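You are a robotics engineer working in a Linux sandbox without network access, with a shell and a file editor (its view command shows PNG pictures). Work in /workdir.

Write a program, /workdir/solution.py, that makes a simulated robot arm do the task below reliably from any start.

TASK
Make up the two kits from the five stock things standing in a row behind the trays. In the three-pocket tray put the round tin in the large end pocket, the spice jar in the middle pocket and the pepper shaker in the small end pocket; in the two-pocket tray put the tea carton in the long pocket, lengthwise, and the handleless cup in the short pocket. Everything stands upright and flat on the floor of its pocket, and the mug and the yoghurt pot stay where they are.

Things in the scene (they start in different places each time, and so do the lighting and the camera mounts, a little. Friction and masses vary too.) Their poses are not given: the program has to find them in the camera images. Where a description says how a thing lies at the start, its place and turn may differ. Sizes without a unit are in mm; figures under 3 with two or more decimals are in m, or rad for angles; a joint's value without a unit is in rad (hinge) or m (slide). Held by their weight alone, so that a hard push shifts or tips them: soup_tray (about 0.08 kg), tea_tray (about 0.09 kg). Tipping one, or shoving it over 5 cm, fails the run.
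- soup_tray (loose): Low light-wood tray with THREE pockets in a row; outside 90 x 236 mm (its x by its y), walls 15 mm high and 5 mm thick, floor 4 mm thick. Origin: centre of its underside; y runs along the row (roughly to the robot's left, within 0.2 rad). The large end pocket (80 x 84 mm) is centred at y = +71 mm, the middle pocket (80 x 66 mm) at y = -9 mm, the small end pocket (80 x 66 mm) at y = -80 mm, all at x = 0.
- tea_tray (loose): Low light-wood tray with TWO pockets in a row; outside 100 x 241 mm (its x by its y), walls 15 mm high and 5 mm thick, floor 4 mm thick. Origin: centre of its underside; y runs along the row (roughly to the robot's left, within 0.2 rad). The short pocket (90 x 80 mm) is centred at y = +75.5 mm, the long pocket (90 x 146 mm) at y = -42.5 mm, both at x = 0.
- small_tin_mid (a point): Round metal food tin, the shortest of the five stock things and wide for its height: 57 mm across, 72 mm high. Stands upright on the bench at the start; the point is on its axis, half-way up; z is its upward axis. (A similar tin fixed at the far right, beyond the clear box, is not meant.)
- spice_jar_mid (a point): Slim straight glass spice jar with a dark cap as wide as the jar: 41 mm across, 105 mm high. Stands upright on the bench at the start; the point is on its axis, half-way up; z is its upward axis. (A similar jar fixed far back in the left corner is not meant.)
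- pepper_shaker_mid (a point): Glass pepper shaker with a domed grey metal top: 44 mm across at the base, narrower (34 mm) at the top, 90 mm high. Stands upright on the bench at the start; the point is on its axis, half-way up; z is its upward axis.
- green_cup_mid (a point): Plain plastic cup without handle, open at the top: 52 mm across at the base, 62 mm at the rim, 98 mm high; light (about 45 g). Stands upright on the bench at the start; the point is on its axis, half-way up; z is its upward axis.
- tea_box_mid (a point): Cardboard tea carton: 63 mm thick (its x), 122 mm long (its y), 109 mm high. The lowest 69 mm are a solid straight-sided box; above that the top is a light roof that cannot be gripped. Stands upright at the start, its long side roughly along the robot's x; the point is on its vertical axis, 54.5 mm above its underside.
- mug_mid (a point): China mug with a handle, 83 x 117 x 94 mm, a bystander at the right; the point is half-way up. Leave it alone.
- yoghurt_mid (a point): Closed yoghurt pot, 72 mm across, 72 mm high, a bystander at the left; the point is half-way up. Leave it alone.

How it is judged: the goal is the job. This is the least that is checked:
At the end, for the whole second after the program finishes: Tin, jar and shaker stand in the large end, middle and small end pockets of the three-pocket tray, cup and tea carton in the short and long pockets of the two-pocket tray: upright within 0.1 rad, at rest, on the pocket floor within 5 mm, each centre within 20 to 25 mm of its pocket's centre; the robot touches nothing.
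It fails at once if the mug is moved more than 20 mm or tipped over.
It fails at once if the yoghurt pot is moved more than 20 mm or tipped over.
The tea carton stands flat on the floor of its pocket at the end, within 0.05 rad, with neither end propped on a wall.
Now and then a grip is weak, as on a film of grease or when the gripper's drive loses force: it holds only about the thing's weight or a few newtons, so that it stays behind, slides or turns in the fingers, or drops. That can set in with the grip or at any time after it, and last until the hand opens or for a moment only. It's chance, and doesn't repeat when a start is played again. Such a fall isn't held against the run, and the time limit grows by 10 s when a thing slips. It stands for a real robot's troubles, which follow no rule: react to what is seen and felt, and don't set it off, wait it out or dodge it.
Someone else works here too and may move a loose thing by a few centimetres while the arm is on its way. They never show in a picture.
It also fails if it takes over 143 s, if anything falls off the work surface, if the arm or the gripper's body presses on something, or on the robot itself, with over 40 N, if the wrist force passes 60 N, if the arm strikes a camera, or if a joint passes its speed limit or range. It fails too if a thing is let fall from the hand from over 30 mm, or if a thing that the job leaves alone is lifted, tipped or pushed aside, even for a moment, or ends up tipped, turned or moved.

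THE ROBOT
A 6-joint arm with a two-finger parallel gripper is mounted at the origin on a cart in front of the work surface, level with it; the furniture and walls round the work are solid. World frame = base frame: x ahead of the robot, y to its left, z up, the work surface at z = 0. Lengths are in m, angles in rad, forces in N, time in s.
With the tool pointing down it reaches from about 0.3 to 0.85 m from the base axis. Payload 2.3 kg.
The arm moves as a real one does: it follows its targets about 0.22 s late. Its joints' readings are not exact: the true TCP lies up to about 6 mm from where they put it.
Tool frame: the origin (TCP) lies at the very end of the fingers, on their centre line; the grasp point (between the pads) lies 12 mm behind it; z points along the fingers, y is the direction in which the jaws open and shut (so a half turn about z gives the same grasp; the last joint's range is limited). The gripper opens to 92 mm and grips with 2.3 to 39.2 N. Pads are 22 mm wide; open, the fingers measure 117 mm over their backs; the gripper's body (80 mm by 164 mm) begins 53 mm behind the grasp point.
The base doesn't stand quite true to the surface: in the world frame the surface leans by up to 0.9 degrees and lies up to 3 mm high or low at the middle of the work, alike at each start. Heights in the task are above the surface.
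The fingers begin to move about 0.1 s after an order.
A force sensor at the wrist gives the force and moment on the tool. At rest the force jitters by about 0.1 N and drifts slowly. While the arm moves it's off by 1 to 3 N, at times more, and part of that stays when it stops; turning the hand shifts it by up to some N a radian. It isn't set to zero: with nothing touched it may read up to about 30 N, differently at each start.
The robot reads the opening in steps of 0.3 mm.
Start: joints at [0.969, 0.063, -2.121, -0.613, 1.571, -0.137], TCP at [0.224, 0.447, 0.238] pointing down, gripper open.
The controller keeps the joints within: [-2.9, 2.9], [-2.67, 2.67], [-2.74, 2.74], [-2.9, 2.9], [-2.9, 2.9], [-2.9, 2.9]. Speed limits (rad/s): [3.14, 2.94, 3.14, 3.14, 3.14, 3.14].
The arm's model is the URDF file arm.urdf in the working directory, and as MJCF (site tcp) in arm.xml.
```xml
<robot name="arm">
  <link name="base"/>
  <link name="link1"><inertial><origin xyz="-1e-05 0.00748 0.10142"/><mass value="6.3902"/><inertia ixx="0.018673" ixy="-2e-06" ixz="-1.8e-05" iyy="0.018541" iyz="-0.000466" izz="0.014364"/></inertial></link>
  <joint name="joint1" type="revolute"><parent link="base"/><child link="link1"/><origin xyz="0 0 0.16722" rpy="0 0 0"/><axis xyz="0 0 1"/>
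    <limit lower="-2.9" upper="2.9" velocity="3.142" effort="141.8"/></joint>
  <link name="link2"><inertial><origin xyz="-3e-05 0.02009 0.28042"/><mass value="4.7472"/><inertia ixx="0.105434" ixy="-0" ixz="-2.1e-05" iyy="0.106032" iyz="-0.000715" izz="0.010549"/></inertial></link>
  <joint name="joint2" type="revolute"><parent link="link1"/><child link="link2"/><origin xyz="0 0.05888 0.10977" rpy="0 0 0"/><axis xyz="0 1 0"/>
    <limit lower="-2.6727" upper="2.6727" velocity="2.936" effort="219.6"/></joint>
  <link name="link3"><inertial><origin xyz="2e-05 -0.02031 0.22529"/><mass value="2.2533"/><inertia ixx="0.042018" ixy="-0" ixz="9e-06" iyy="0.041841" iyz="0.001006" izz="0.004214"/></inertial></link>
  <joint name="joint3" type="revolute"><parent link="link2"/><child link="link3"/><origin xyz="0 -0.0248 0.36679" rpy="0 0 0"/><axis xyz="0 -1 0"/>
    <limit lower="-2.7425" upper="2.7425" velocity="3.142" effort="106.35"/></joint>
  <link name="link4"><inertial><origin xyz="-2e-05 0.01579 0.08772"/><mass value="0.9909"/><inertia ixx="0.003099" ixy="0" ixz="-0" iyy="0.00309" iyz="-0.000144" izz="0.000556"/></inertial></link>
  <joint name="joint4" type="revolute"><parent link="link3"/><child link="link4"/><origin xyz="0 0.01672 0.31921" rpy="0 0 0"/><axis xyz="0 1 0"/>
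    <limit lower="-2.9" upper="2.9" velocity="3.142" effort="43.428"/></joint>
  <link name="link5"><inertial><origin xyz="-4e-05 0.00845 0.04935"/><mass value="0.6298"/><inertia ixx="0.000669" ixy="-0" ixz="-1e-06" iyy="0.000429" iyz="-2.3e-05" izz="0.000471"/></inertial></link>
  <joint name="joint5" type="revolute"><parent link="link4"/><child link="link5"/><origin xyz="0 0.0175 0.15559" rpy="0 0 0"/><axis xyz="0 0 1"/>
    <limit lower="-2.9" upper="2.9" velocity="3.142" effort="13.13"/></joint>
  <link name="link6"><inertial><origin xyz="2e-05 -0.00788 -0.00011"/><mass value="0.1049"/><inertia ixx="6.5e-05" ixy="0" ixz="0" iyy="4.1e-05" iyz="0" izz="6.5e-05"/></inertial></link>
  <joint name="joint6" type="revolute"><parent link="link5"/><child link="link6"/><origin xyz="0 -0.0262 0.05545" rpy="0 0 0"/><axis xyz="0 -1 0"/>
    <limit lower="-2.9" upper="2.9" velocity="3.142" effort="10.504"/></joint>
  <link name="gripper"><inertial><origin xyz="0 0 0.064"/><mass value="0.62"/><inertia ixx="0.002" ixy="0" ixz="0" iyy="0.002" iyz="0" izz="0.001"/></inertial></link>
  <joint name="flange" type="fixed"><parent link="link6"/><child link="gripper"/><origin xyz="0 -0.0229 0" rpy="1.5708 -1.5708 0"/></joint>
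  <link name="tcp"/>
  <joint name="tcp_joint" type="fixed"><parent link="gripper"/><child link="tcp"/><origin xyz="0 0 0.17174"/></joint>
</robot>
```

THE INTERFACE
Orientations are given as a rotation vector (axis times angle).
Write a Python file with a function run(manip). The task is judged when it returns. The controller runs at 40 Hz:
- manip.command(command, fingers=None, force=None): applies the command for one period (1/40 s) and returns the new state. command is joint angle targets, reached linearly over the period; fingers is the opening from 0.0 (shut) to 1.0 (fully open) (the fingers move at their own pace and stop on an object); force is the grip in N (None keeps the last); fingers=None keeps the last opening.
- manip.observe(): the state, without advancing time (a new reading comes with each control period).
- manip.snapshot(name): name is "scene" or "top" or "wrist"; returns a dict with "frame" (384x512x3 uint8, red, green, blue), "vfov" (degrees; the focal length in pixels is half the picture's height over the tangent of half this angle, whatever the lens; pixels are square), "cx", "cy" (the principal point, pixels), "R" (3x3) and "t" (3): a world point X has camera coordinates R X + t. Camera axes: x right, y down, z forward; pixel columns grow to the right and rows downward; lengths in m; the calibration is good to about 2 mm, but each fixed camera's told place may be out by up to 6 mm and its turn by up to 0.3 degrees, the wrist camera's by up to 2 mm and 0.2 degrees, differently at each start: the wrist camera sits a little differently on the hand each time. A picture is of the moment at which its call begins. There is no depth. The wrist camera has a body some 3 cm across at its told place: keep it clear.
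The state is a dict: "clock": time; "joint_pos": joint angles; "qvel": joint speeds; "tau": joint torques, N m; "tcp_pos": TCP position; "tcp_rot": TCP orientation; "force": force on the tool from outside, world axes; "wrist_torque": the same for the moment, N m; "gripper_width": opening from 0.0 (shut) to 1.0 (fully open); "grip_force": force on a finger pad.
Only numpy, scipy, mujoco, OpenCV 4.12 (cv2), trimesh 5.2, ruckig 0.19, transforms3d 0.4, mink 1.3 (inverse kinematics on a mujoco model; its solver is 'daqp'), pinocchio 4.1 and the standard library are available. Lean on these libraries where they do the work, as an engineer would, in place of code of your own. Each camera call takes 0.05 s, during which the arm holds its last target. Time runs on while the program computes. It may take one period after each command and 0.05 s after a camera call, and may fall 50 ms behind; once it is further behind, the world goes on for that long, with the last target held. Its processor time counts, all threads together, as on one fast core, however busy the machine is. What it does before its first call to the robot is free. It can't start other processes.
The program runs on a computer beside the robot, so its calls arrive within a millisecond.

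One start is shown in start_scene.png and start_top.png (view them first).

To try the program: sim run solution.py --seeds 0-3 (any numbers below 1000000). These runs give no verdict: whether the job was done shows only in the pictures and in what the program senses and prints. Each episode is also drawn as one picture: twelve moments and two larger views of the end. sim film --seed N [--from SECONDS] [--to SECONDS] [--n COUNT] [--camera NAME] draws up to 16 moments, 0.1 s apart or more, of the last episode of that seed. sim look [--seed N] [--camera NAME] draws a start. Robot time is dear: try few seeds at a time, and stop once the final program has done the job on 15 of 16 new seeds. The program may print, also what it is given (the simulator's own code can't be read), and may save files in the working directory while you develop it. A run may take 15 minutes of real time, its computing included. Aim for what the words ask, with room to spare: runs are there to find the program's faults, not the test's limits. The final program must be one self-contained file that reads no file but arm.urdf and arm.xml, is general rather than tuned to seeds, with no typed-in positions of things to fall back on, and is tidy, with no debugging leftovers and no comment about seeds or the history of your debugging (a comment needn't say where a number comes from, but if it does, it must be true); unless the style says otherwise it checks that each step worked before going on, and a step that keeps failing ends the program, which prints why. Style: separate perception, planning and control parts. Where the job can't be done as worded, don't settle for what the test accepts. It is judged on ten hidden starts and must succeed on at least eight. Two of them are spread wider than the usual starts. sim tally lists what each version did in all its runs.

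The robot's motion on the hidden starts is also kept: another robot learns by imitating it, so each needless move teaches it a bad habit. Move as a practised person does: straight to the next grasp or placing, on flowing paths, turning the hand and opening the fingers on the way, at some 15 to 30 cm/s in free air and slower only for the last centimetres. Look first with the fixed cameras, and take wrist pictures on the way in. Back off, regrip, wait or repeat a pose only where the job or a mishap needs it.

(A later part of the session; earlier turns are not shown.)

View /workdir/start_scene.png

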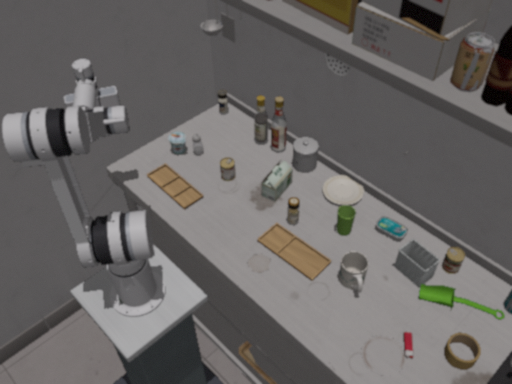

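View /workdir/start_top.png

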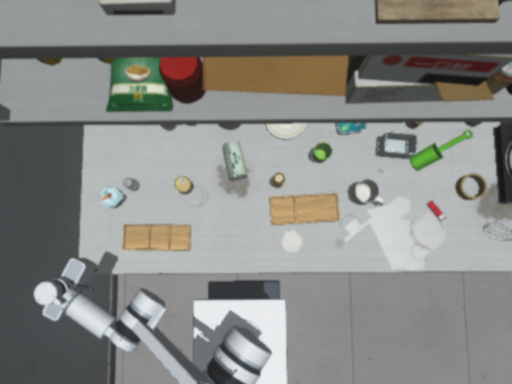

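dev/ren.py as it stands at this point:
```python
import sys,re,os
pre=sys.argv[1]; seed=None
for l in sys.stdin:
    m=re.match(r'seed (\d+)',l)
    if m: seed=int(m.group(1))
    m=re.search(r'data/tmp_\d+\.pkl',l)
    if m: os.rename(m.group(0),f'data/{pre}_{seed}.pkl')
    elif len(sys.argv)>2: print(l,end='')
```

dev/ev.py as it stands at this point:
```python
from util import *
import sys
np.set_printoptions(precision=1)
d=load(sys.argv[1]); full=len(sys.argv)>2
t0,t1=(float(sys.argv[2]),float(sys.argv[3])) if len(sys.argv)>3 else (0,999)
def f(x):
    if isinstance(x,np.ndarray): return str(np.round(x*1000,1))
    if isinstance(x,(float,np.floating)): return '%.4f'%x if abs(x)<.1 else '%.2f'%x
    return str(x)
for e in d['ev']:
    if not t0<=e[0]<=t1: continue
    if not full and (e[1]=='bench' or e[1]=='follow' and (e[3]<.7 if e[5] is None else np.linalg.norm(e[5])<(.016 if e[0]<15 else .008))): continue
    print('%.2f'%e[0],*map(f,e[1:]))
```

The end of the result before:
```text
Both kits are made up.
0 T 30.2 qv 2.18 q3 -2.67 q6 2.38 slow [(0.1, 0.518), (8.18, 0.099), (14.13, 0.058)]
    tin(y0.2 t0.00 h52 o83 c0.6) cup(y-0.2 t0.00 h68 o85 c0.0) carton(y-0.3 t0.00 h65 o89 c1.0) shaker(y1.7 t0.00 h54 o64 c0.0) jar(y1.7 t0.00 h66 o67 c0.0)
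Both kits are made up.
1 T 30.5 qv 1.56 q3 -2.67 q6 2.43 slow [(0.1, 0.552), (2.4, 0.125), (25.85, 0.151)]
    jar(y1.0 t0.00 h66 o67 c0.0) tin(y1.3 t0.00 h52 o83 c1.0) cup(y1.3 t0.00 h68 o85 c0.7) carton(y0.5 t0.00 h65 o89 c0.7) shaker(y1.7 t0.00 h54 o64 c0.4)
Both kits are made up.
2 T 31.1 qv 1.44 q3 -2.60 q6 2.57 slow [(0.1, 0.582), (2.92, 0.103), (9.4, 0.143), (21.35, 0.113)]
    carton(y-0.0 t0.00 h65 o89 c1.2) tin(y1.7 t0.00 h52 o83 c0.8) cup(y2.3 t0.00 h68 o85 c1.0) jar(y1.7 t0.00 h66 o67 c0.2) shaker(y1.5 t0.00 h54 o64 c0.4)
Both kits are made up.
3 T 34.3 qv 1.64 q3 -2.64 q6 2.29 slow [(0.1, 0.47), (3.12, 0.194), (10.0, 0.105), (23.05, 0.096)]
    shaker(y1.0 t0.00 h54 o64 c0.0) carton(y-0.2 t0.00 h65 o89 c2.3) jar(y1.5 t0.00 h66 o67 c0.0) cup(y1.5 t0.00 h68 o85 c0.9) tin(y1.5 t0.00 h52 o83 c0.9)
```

```bash
cd /workdir; time sim run dev/solrec.py --seeds 0-3 | python dev/ren.py r v; cd dev; for i in 0 1 2 3; do echo == $i; python ev.py r_$i | grep -v "grasp\|approach" | awk '!($2=="hold" && $4>0.7)'; done
```

```text
seed 0: ran (35.33 s, 0.66 s of it while the program computed)
  peaks (forces smoothed over 0.04 s; joint_speed as a share of its limit): {'wrist_N': 16.34, 'joint_speed': 0.61}
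  printed:
    19.9 s: the carton does not stand in its pocket.
    Both kits are made up.
seed 1: ran (59.62 s, 0.69 s of it while the program computed)
  peaks (forces smoothed over 0.04 s; joint_speed as a share of its limit): {'wrist_N': 28.69, 'joint_speed': 0.41}
  printed:
    28.8 s: the place for the carton keeps moving.
    33.3 s: the carton does not rest where it should.
    34.9 s: the carton does not rest where it should.
    37.0 s: the carton does not rest where it should.
    39.3 s: the carton does not rest where it should.
    44.6 s: the carton does not rest where it should.
    54.3 s: the cup does not rest where it should.
    Stopped: the carton could not be put in its pocket.
seed 2: ran (45.25 s, 0.88 s of it while the program computed)
  peaks (forces smoothed over 0.04 s; joint_speed as a share of its limit): {'wrist_N': 20.52, 'joint_speed': 0.41}; upsets: ['small_tin was moved 19 mm at 7.1 s']
  printed:
    24.3 s: the jar is not where it was.
    Both kits are made up.
seed 3: ran (41.75 s, 0.8 s of it while the program computed)
  peaks (forces smoothed over 0.04 s; joint_speed as a share of its limit): {'wrist_N': 17.87, 'joint_speed': 0.43}; upsets: ['small_tin was moved 25 mm at 2.2 s']
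  printed:
    20.3 s: the jar is not where it was.
    Both kits are made up.
seed 0 drawn, picture: /workdir/pics/film_33_0.png
seed 1 drawn, picture: /workdir/pics/film_33_1.png
seed 2 drawn, picture: /workdir/pics/film_33_2.png
seed 3 drawn, picture: /workdir/pics/film_33_3.png
4 run
== 0
3.59 grip tin 0.0571 14.01 [ 0.7 -0.2  1.9]
6.44 touch tin -0.0007 [-1745.6  -354.8  7821. ]
9.19 grip cup 0.0581 14.73 [0.3 0.2 1.6]
12.68 touch cup 0.0007 [ 442.6 -947.5 5427.8]
15.38 grip carton 0.0631 13.96 [ 0.3 -0.2  1.6]
16.38 follow tea tray 0.32 1.08 [ 1.3 -9.6  0. ] [ 362.4 -186.6   -6.6]
18.65 touch carton -0.0002 [-472.8 2026.5 6062. ]
19.62 follow tea tray 0.68 0.96 [-5.2 54.1  0. ] [ 368.3 -198.    -6.6]
19.62 follow carton 1.00 0.50 [  4.8 -51.9   0. ] [ 366.7 -186.7   -2.7]
19.85 MISHAP the carton does not stand in its pocket
20.05 follow tea tray 0.57 0.61 [  4.4 -53.6   0. ] [ 363.1 -144.    -6.7]
20.05 follow carton 0.68 0.62 [-3.8 50.4 -0. ] [ 376.1 -292.3   -2.7]
21.10 follow tea tray 0.61 0.89 [ -0.7 -15.1   0. ] [ 367.3 -197.4   -6.8]
21.10 follow cup 0.46 0.74 [-1.1 15.7  0. ] [ 361.2 -135.3   -3.1]
21.10 follow carton 0.75 0.61 [-1.2 15.4  0. ] [ 370.8 -256.6   -3.1]
21.60 follow tea tray 0.34 0.89 [-2.7 15.1  0. ] [ 366.7 -212.4   -7.1]
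22.12 grip shaker 0.0379 14.10 [ 0.7 -0.2  1.9]
23.62 follow cup 0.55 0.85 [  0.9 -18.9  -0. ] [ 357.4 -104.6   -3.1]
24.68 follow soup tray 0.68 0.97 [-1.6 -8.6  0. ] [388.4 231.4  -7.1]
26.68 touch shaker -0.0002 [-621.3  474.9 2218.4]
29.68 grip jar 0.0405 14.07 [0.5 0.  1.7]
32.60 touch jar -0.0006 [-1302.4  -423.2  7544.3]
33.92 final tin [ 2.3  2.  -0. ]
33.92 final jar [ 0.2  1.2 -0. ]
33.92 final shaker [-0.5 -1.9 -0. ]
33.92 final cup [ 0.3 -1.3 -0. ]
33.92 final carton [-0.4 13.7 -0. ]
== 1
3.07 grip jar 0.0405 14.08 [ 0.9 -0.3  1.9]
7.12 touch jar 0.0010 [-1367.5    42.5  5079.3]
9.82 grip tin 0.0571 14.02 [ 0.6 -0.4  1.9]
12.39 touch tin 0.0000 [-3663.1   665.4 12260.4]
15.14 grip cup 0.0584 14.47 [ 0.1 -0.7  1.8]
19.29 touch cup -0.0007 [ 337.5 -402.9 6140.3]
22.12 grip carton 0.0631 14.00 [0.5 0.2 1.8]
23.87 follow tea tray 0.51 0.92 [ 0.9 38.6  0. ] [373.1 207.4  -5.6]
25.14 follow tea tray 0.54 0.63 [ -1.  -24.9   0. ] [373.3 231.8  -5.6]
25.14 follow cup 0.74 0.97 [  1.6 -16.8  -0. ] [376.5 302.9  -1.6]
27.19 follow tea tray 0.55 0.97 [ -0.4 -24.    0. ] [372.  206.5  -5.6]
27.19 follow cup 1.00 0.93 [ 1.4 25.3  0. ] [376.8 262.   -1.6]
28.54 follow tea tray 0.58 0.93 [ -1.2 -12.5   0. ] [371.8 180.   -5.6]
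28.77 MISHAP the place for the carton keeps moving
30.29 follow tea tray 0.57 0.95 [ -1.7 -42.3  -0. ] [370.2 161.6  -5.6]
31.54 follow tea tray 0.68 0.73 [ 0.9 15.2 -0. ] [368.4 119.1  -5.6]
32.02 follow tea tray 0.54 0.66 [ -0.7 -12.   -0. ] [369.3 134.2  -5.6]
33.27 touch carton 0.0084 [-4939.3 -2677.4 30456.9]
33.29 follow tea tray 0.53 0.81 [ -0.8 -14.8   0. ] [369.1 127.   -5.6]
33.29 MISHAP the carton does not rest where it should
34.02 follow tea tray 0.59 0.71 [ 0.2 14.5 -0. ] [368.2 112.2  -5.6]
34.87 touch carton 0.0076 [-6604.4 -1944.9 30119.3]
34.89 follow tea tray 0.53 0.97 [ -0.2 -13.5   0. ] [368.3 124.6  -5.6]
34.89 MISHAP the carton does not rest where it should
36.12 follow tea tray 0.69 0.71 [ 0.7 16.4  0. ] [367.7 114.9  -5.6]
36.99 touch carton 0.0069 [-7355.5 -1377.5 30598.3]
37.02 follow tea tray 0.50 0.91 [ -0.6 -12.9   0. ] [368.4 123.7  -5.6]
37.02 MISHAP the carton does not rest where it should
38.24 follow tea tray 0.60 0.72 [ 0.6 15.2  0. ] [367.5 113.4  -5.6]
39.24 touch carton 0.0071 [-7044.8   772.8 29488.2]
39.27 follow tea tray 0.50 0.88 [ -0.7 -24.    0. ] [368.6 135.9  -5.6]
39.27 MISHAP the carton does not rest where it should
40.99 follow tea tray 0.49 0.75 [ 0.6 12.9  0. ] [368.1 119.1  -5.6]
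41.49 follow tea tray 0.50 0.80 [ -1.5 -32.9  -0. ] [368.7 132.1  -5.6]
42.22 follow tea tray 0.51 0.70 [0.7 9.5 0. ] [367.2 104.6  -5.6]
42.72 follow tea tray 0.50 0.71 [ -1.4 -29.9   0. ] [367.9 114.   -5.6]
43.22 follow tea tray 0.70 0.61 [ -1.6 -10.9   0. ] [366.5  84.1  -5.6]
44.59 touch carton -0.0008 [-4744.4   248.2 13627.1]
44.62 follow tea tray 0.50 0.73 [  0.4 -15.7   0. ] [366.   76.5  -5.6]
44.62 MISHAP the carton does not rest where it should
47.19 touch carton 0.0029 [-222.9  605.3 2764.5]
47.22 hold carton 0.70 [0. 0. 0.] -0.0777 0.0631 14.00 [364.9  20.   36.8]
48.24 follow carton 0.81 0.61 [ -2.  -12.4  -0. ] [364.8  17.7  -1.8]
48.77 follow carton 0.51 0.54 [ 0.5 11.1  0. ] [362.8   5.3  -2. ]
49.14 follow tea tray 0.58 0.53 [ 1.9 10.9  0. ] [364.5  54.8  -6. ]
50.19 grip cup 0.0581 14.50 [0.5 0.2 1.8]
51.99 follow tea tray 0.60 0.48 [ 2.9 54.1  0. ] [366.3  64.4  -6. ]
51.99 follow carton 0.49 0.56 [ -2.5 -50.5   0. ] [366.   70.5  -2. ]
54.32 touch cup 0.0006 [-1144.7   -28.   4382.3]
54.34 follow tea tray 0.66 0.58 [ 2.7 48.8  0. ] [369.9 122.5  -6. ]
54.34 MISHAP the cup does not rest where it should
55.07 follow tea tray 0.59 0.90 [ 1.7 39.4  0. ] [372.6 171.3  -6. ]
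56.02 follow carton 0.85 0.35 None [368.4 106.5  -2. ]
56.49 follow carton 1.00 0.35 None [368.4 106.5  -2. ]
57.04 follow carton 0.70 0.35 None [368.4 106.5  -2. ]
57.99 touch cup 0.0002 [-2774.5   297.4  6313.8]
== 2
1.70 follow carton 0.50 0.79 [ -8.6 -14.8   0. ] [650.5 307.5  -0.1]
3.62 grip carton 0.0631 14.01 [ 0.8 -0.1  2.1]
7.61 touch carton 0.0008 [-730.7  108.3 7015.7]
9.31 follow tin 0.56 0.50 [ 11.3 -13.1   0. ] [ 585.  -346.2   -5.8]
11.28 grip tin 0.0571 14.02 [ 0.4 -0.3  1.8]
16.89 touch tin -0.0004 [-3099.9  -729.9 12758.9]
19.62 grip cup 0.0584 14.39 [0.4 0.2 1.7]
22.54 touch cup 0.0003 [-1561.5 -1685.7  6762.5]
24.34 MISHAP the jar is not where it was
24.67 follow tea tray 0.56 1.02 [ 1.1 15.6  0. ] [ 477.8 -156.9   -6.4]
24.67 follow cup 0.44 1.06 [ -4.1 -12.3   0. ] [493.2 -69.   -2.4]
24.67 follow carton 0.99 0.60 [ -2.2 -13.4   0. ] [ 470.  -187.4   -2.4]
25.19 follow tea tray 0.51 1.02 [2.  8.7 0. ] [ 478.9 -141.3   -6.4]
25.54 follow tea tray 0.47 1.05 [1.6 8.2 0. ] [ 480.9 -132.7   -6.4]
26.19 follow tea tray 0.35 0.98 [ 2.7 12.1  0. ] [ 482.5 -124.4   -6.4]
26.72 grip carton 0.0631 14.02 [ 0.6 -0.4  1.9]
27.24 follow tea tray 0.26 0.95 [ -2. -12.   0.] [ 485.2 -112.4   -6.4]
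27.74 follow tea tray 0.28 0.97 [ 2.1 12.2  0. ] [ 483.2 -124.4   -6.4]
28.24 follow tea tray 0.36 0.68 [ -9.3 -43.7  -0. ] [ 485.3 -112.2   -6.4]
28.74 hold carton 0.66 [  5.   -0.  -12.8] -0.38 0.0631 14.00 [ 476.7 -153.6  125.1]
28.74 follow tea tray 0.26 0.51 [ 1.6 17.   0. ] [ 476.  -155.9   -6.4]
29.24 hold carton 0.64 [0. 0. 0.] -0.38 0.0631 30.00 [ 477.8 -154.5  164.1]
29.74 hold carton 0.64 [0. 0. 0.] -0.38 0.0631 30.00 [ 473.5 -184.7  166.1]
29.74 follow cup 0.71 0.93 [ 8.5 42.2 -0. ] [ 483.4 -109.4   -2.4]
30.12 hold carton 0.66 [0. 0. 0.] -0.38 0.0631 30.00 [ 472.5 -190.4  111. ]
30.57 touch carton 0.0115 [ 506.9 2036.9 9470.5]
32.72 follow tea tray 0.45 1.00 [-10.2 -44.8   0. ] [ 479.3 -142.3   -6.4]
33.27 grip jar 0.0405 14.11 [ 0.4 -0.1  1.7]
33.86 follow tea tray 0.50 0.83 [ 8.8 48.7  0. ] [ 469.1 -187.    -6.4]
36.88 touch jar -0.0003 [-224.9 -240.1 2119.9]
39.81 grip shaker 0.0379 14.26 [0.4 0.1 1.7]
42.46 touch shaker -0.0001 [-3339.8    55.1 11899.3]
43.83 final tin [-0.4  3.1 -0. ]
43.83 final jar [ 0.2  3.3 -0. ]
43.83 final shaker [ 0.2  2.6 -0. ]
43.83 final cup [-0.6  2.3 -0. ]
43.83 final carton [-1.9 -1.1  0. ]
== 3
2.46 follow tin 1.00 0.79 [-12.9  23.1  -0. ] [656.1 277.3  -8.6]
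3.81 grip shaker 0.0381 14.14 [ 0.8 -0.7  1.9]
8.00 touch shaker -0.0003 [-2112.4     7.1  5804.7]
13.95 grip carton 0.0631 14.00 [ 0.2 -0.1  1.3]
18.38 touch carton -0.0002 [-406.2  629.  2028.7]
20.32 MISHAP the jar is not where it was
21.95 grip jar 0.0405 14.11 [ 0.9 -0.1  1.8]
25.10 touch jar -0.0003 [-1044.8  -329.7  6093.3]
28.52 grip cup 0.0581 14.62 [ 0.3 -0.2  1.6]
32.15 touch cup -0.0009 [-972.5  663.3 4773.4]
33.58 follow yoghurt 0.61 0.66 [ 9.2 -3.3  0. ] [422.9 449.7  -8.1]
34.05 follow yoghurt 0.63 0.49 [-12.5   4.    0. ] [432.1 446.4  -8.1]
35.05 grip tin 0.0571 14.02 [0.4 0.2 1.8]
39.02 touch tin 0.0007 [-1074.6 -1428.5  6641.2]
40.40 final tin [-0.9 -1.3  0. ]
40.40 final jar [-0.3 -1.8  0. ]
40.40 final shaker [-2.1  1.6  0. ]
40.40 final cup [-4.7 -3.2  0. ]
40.40 final carton [-1.  -4.2  0. ]

real	1m30.700s
user	0m0.042s
sys	0m0.019s
```

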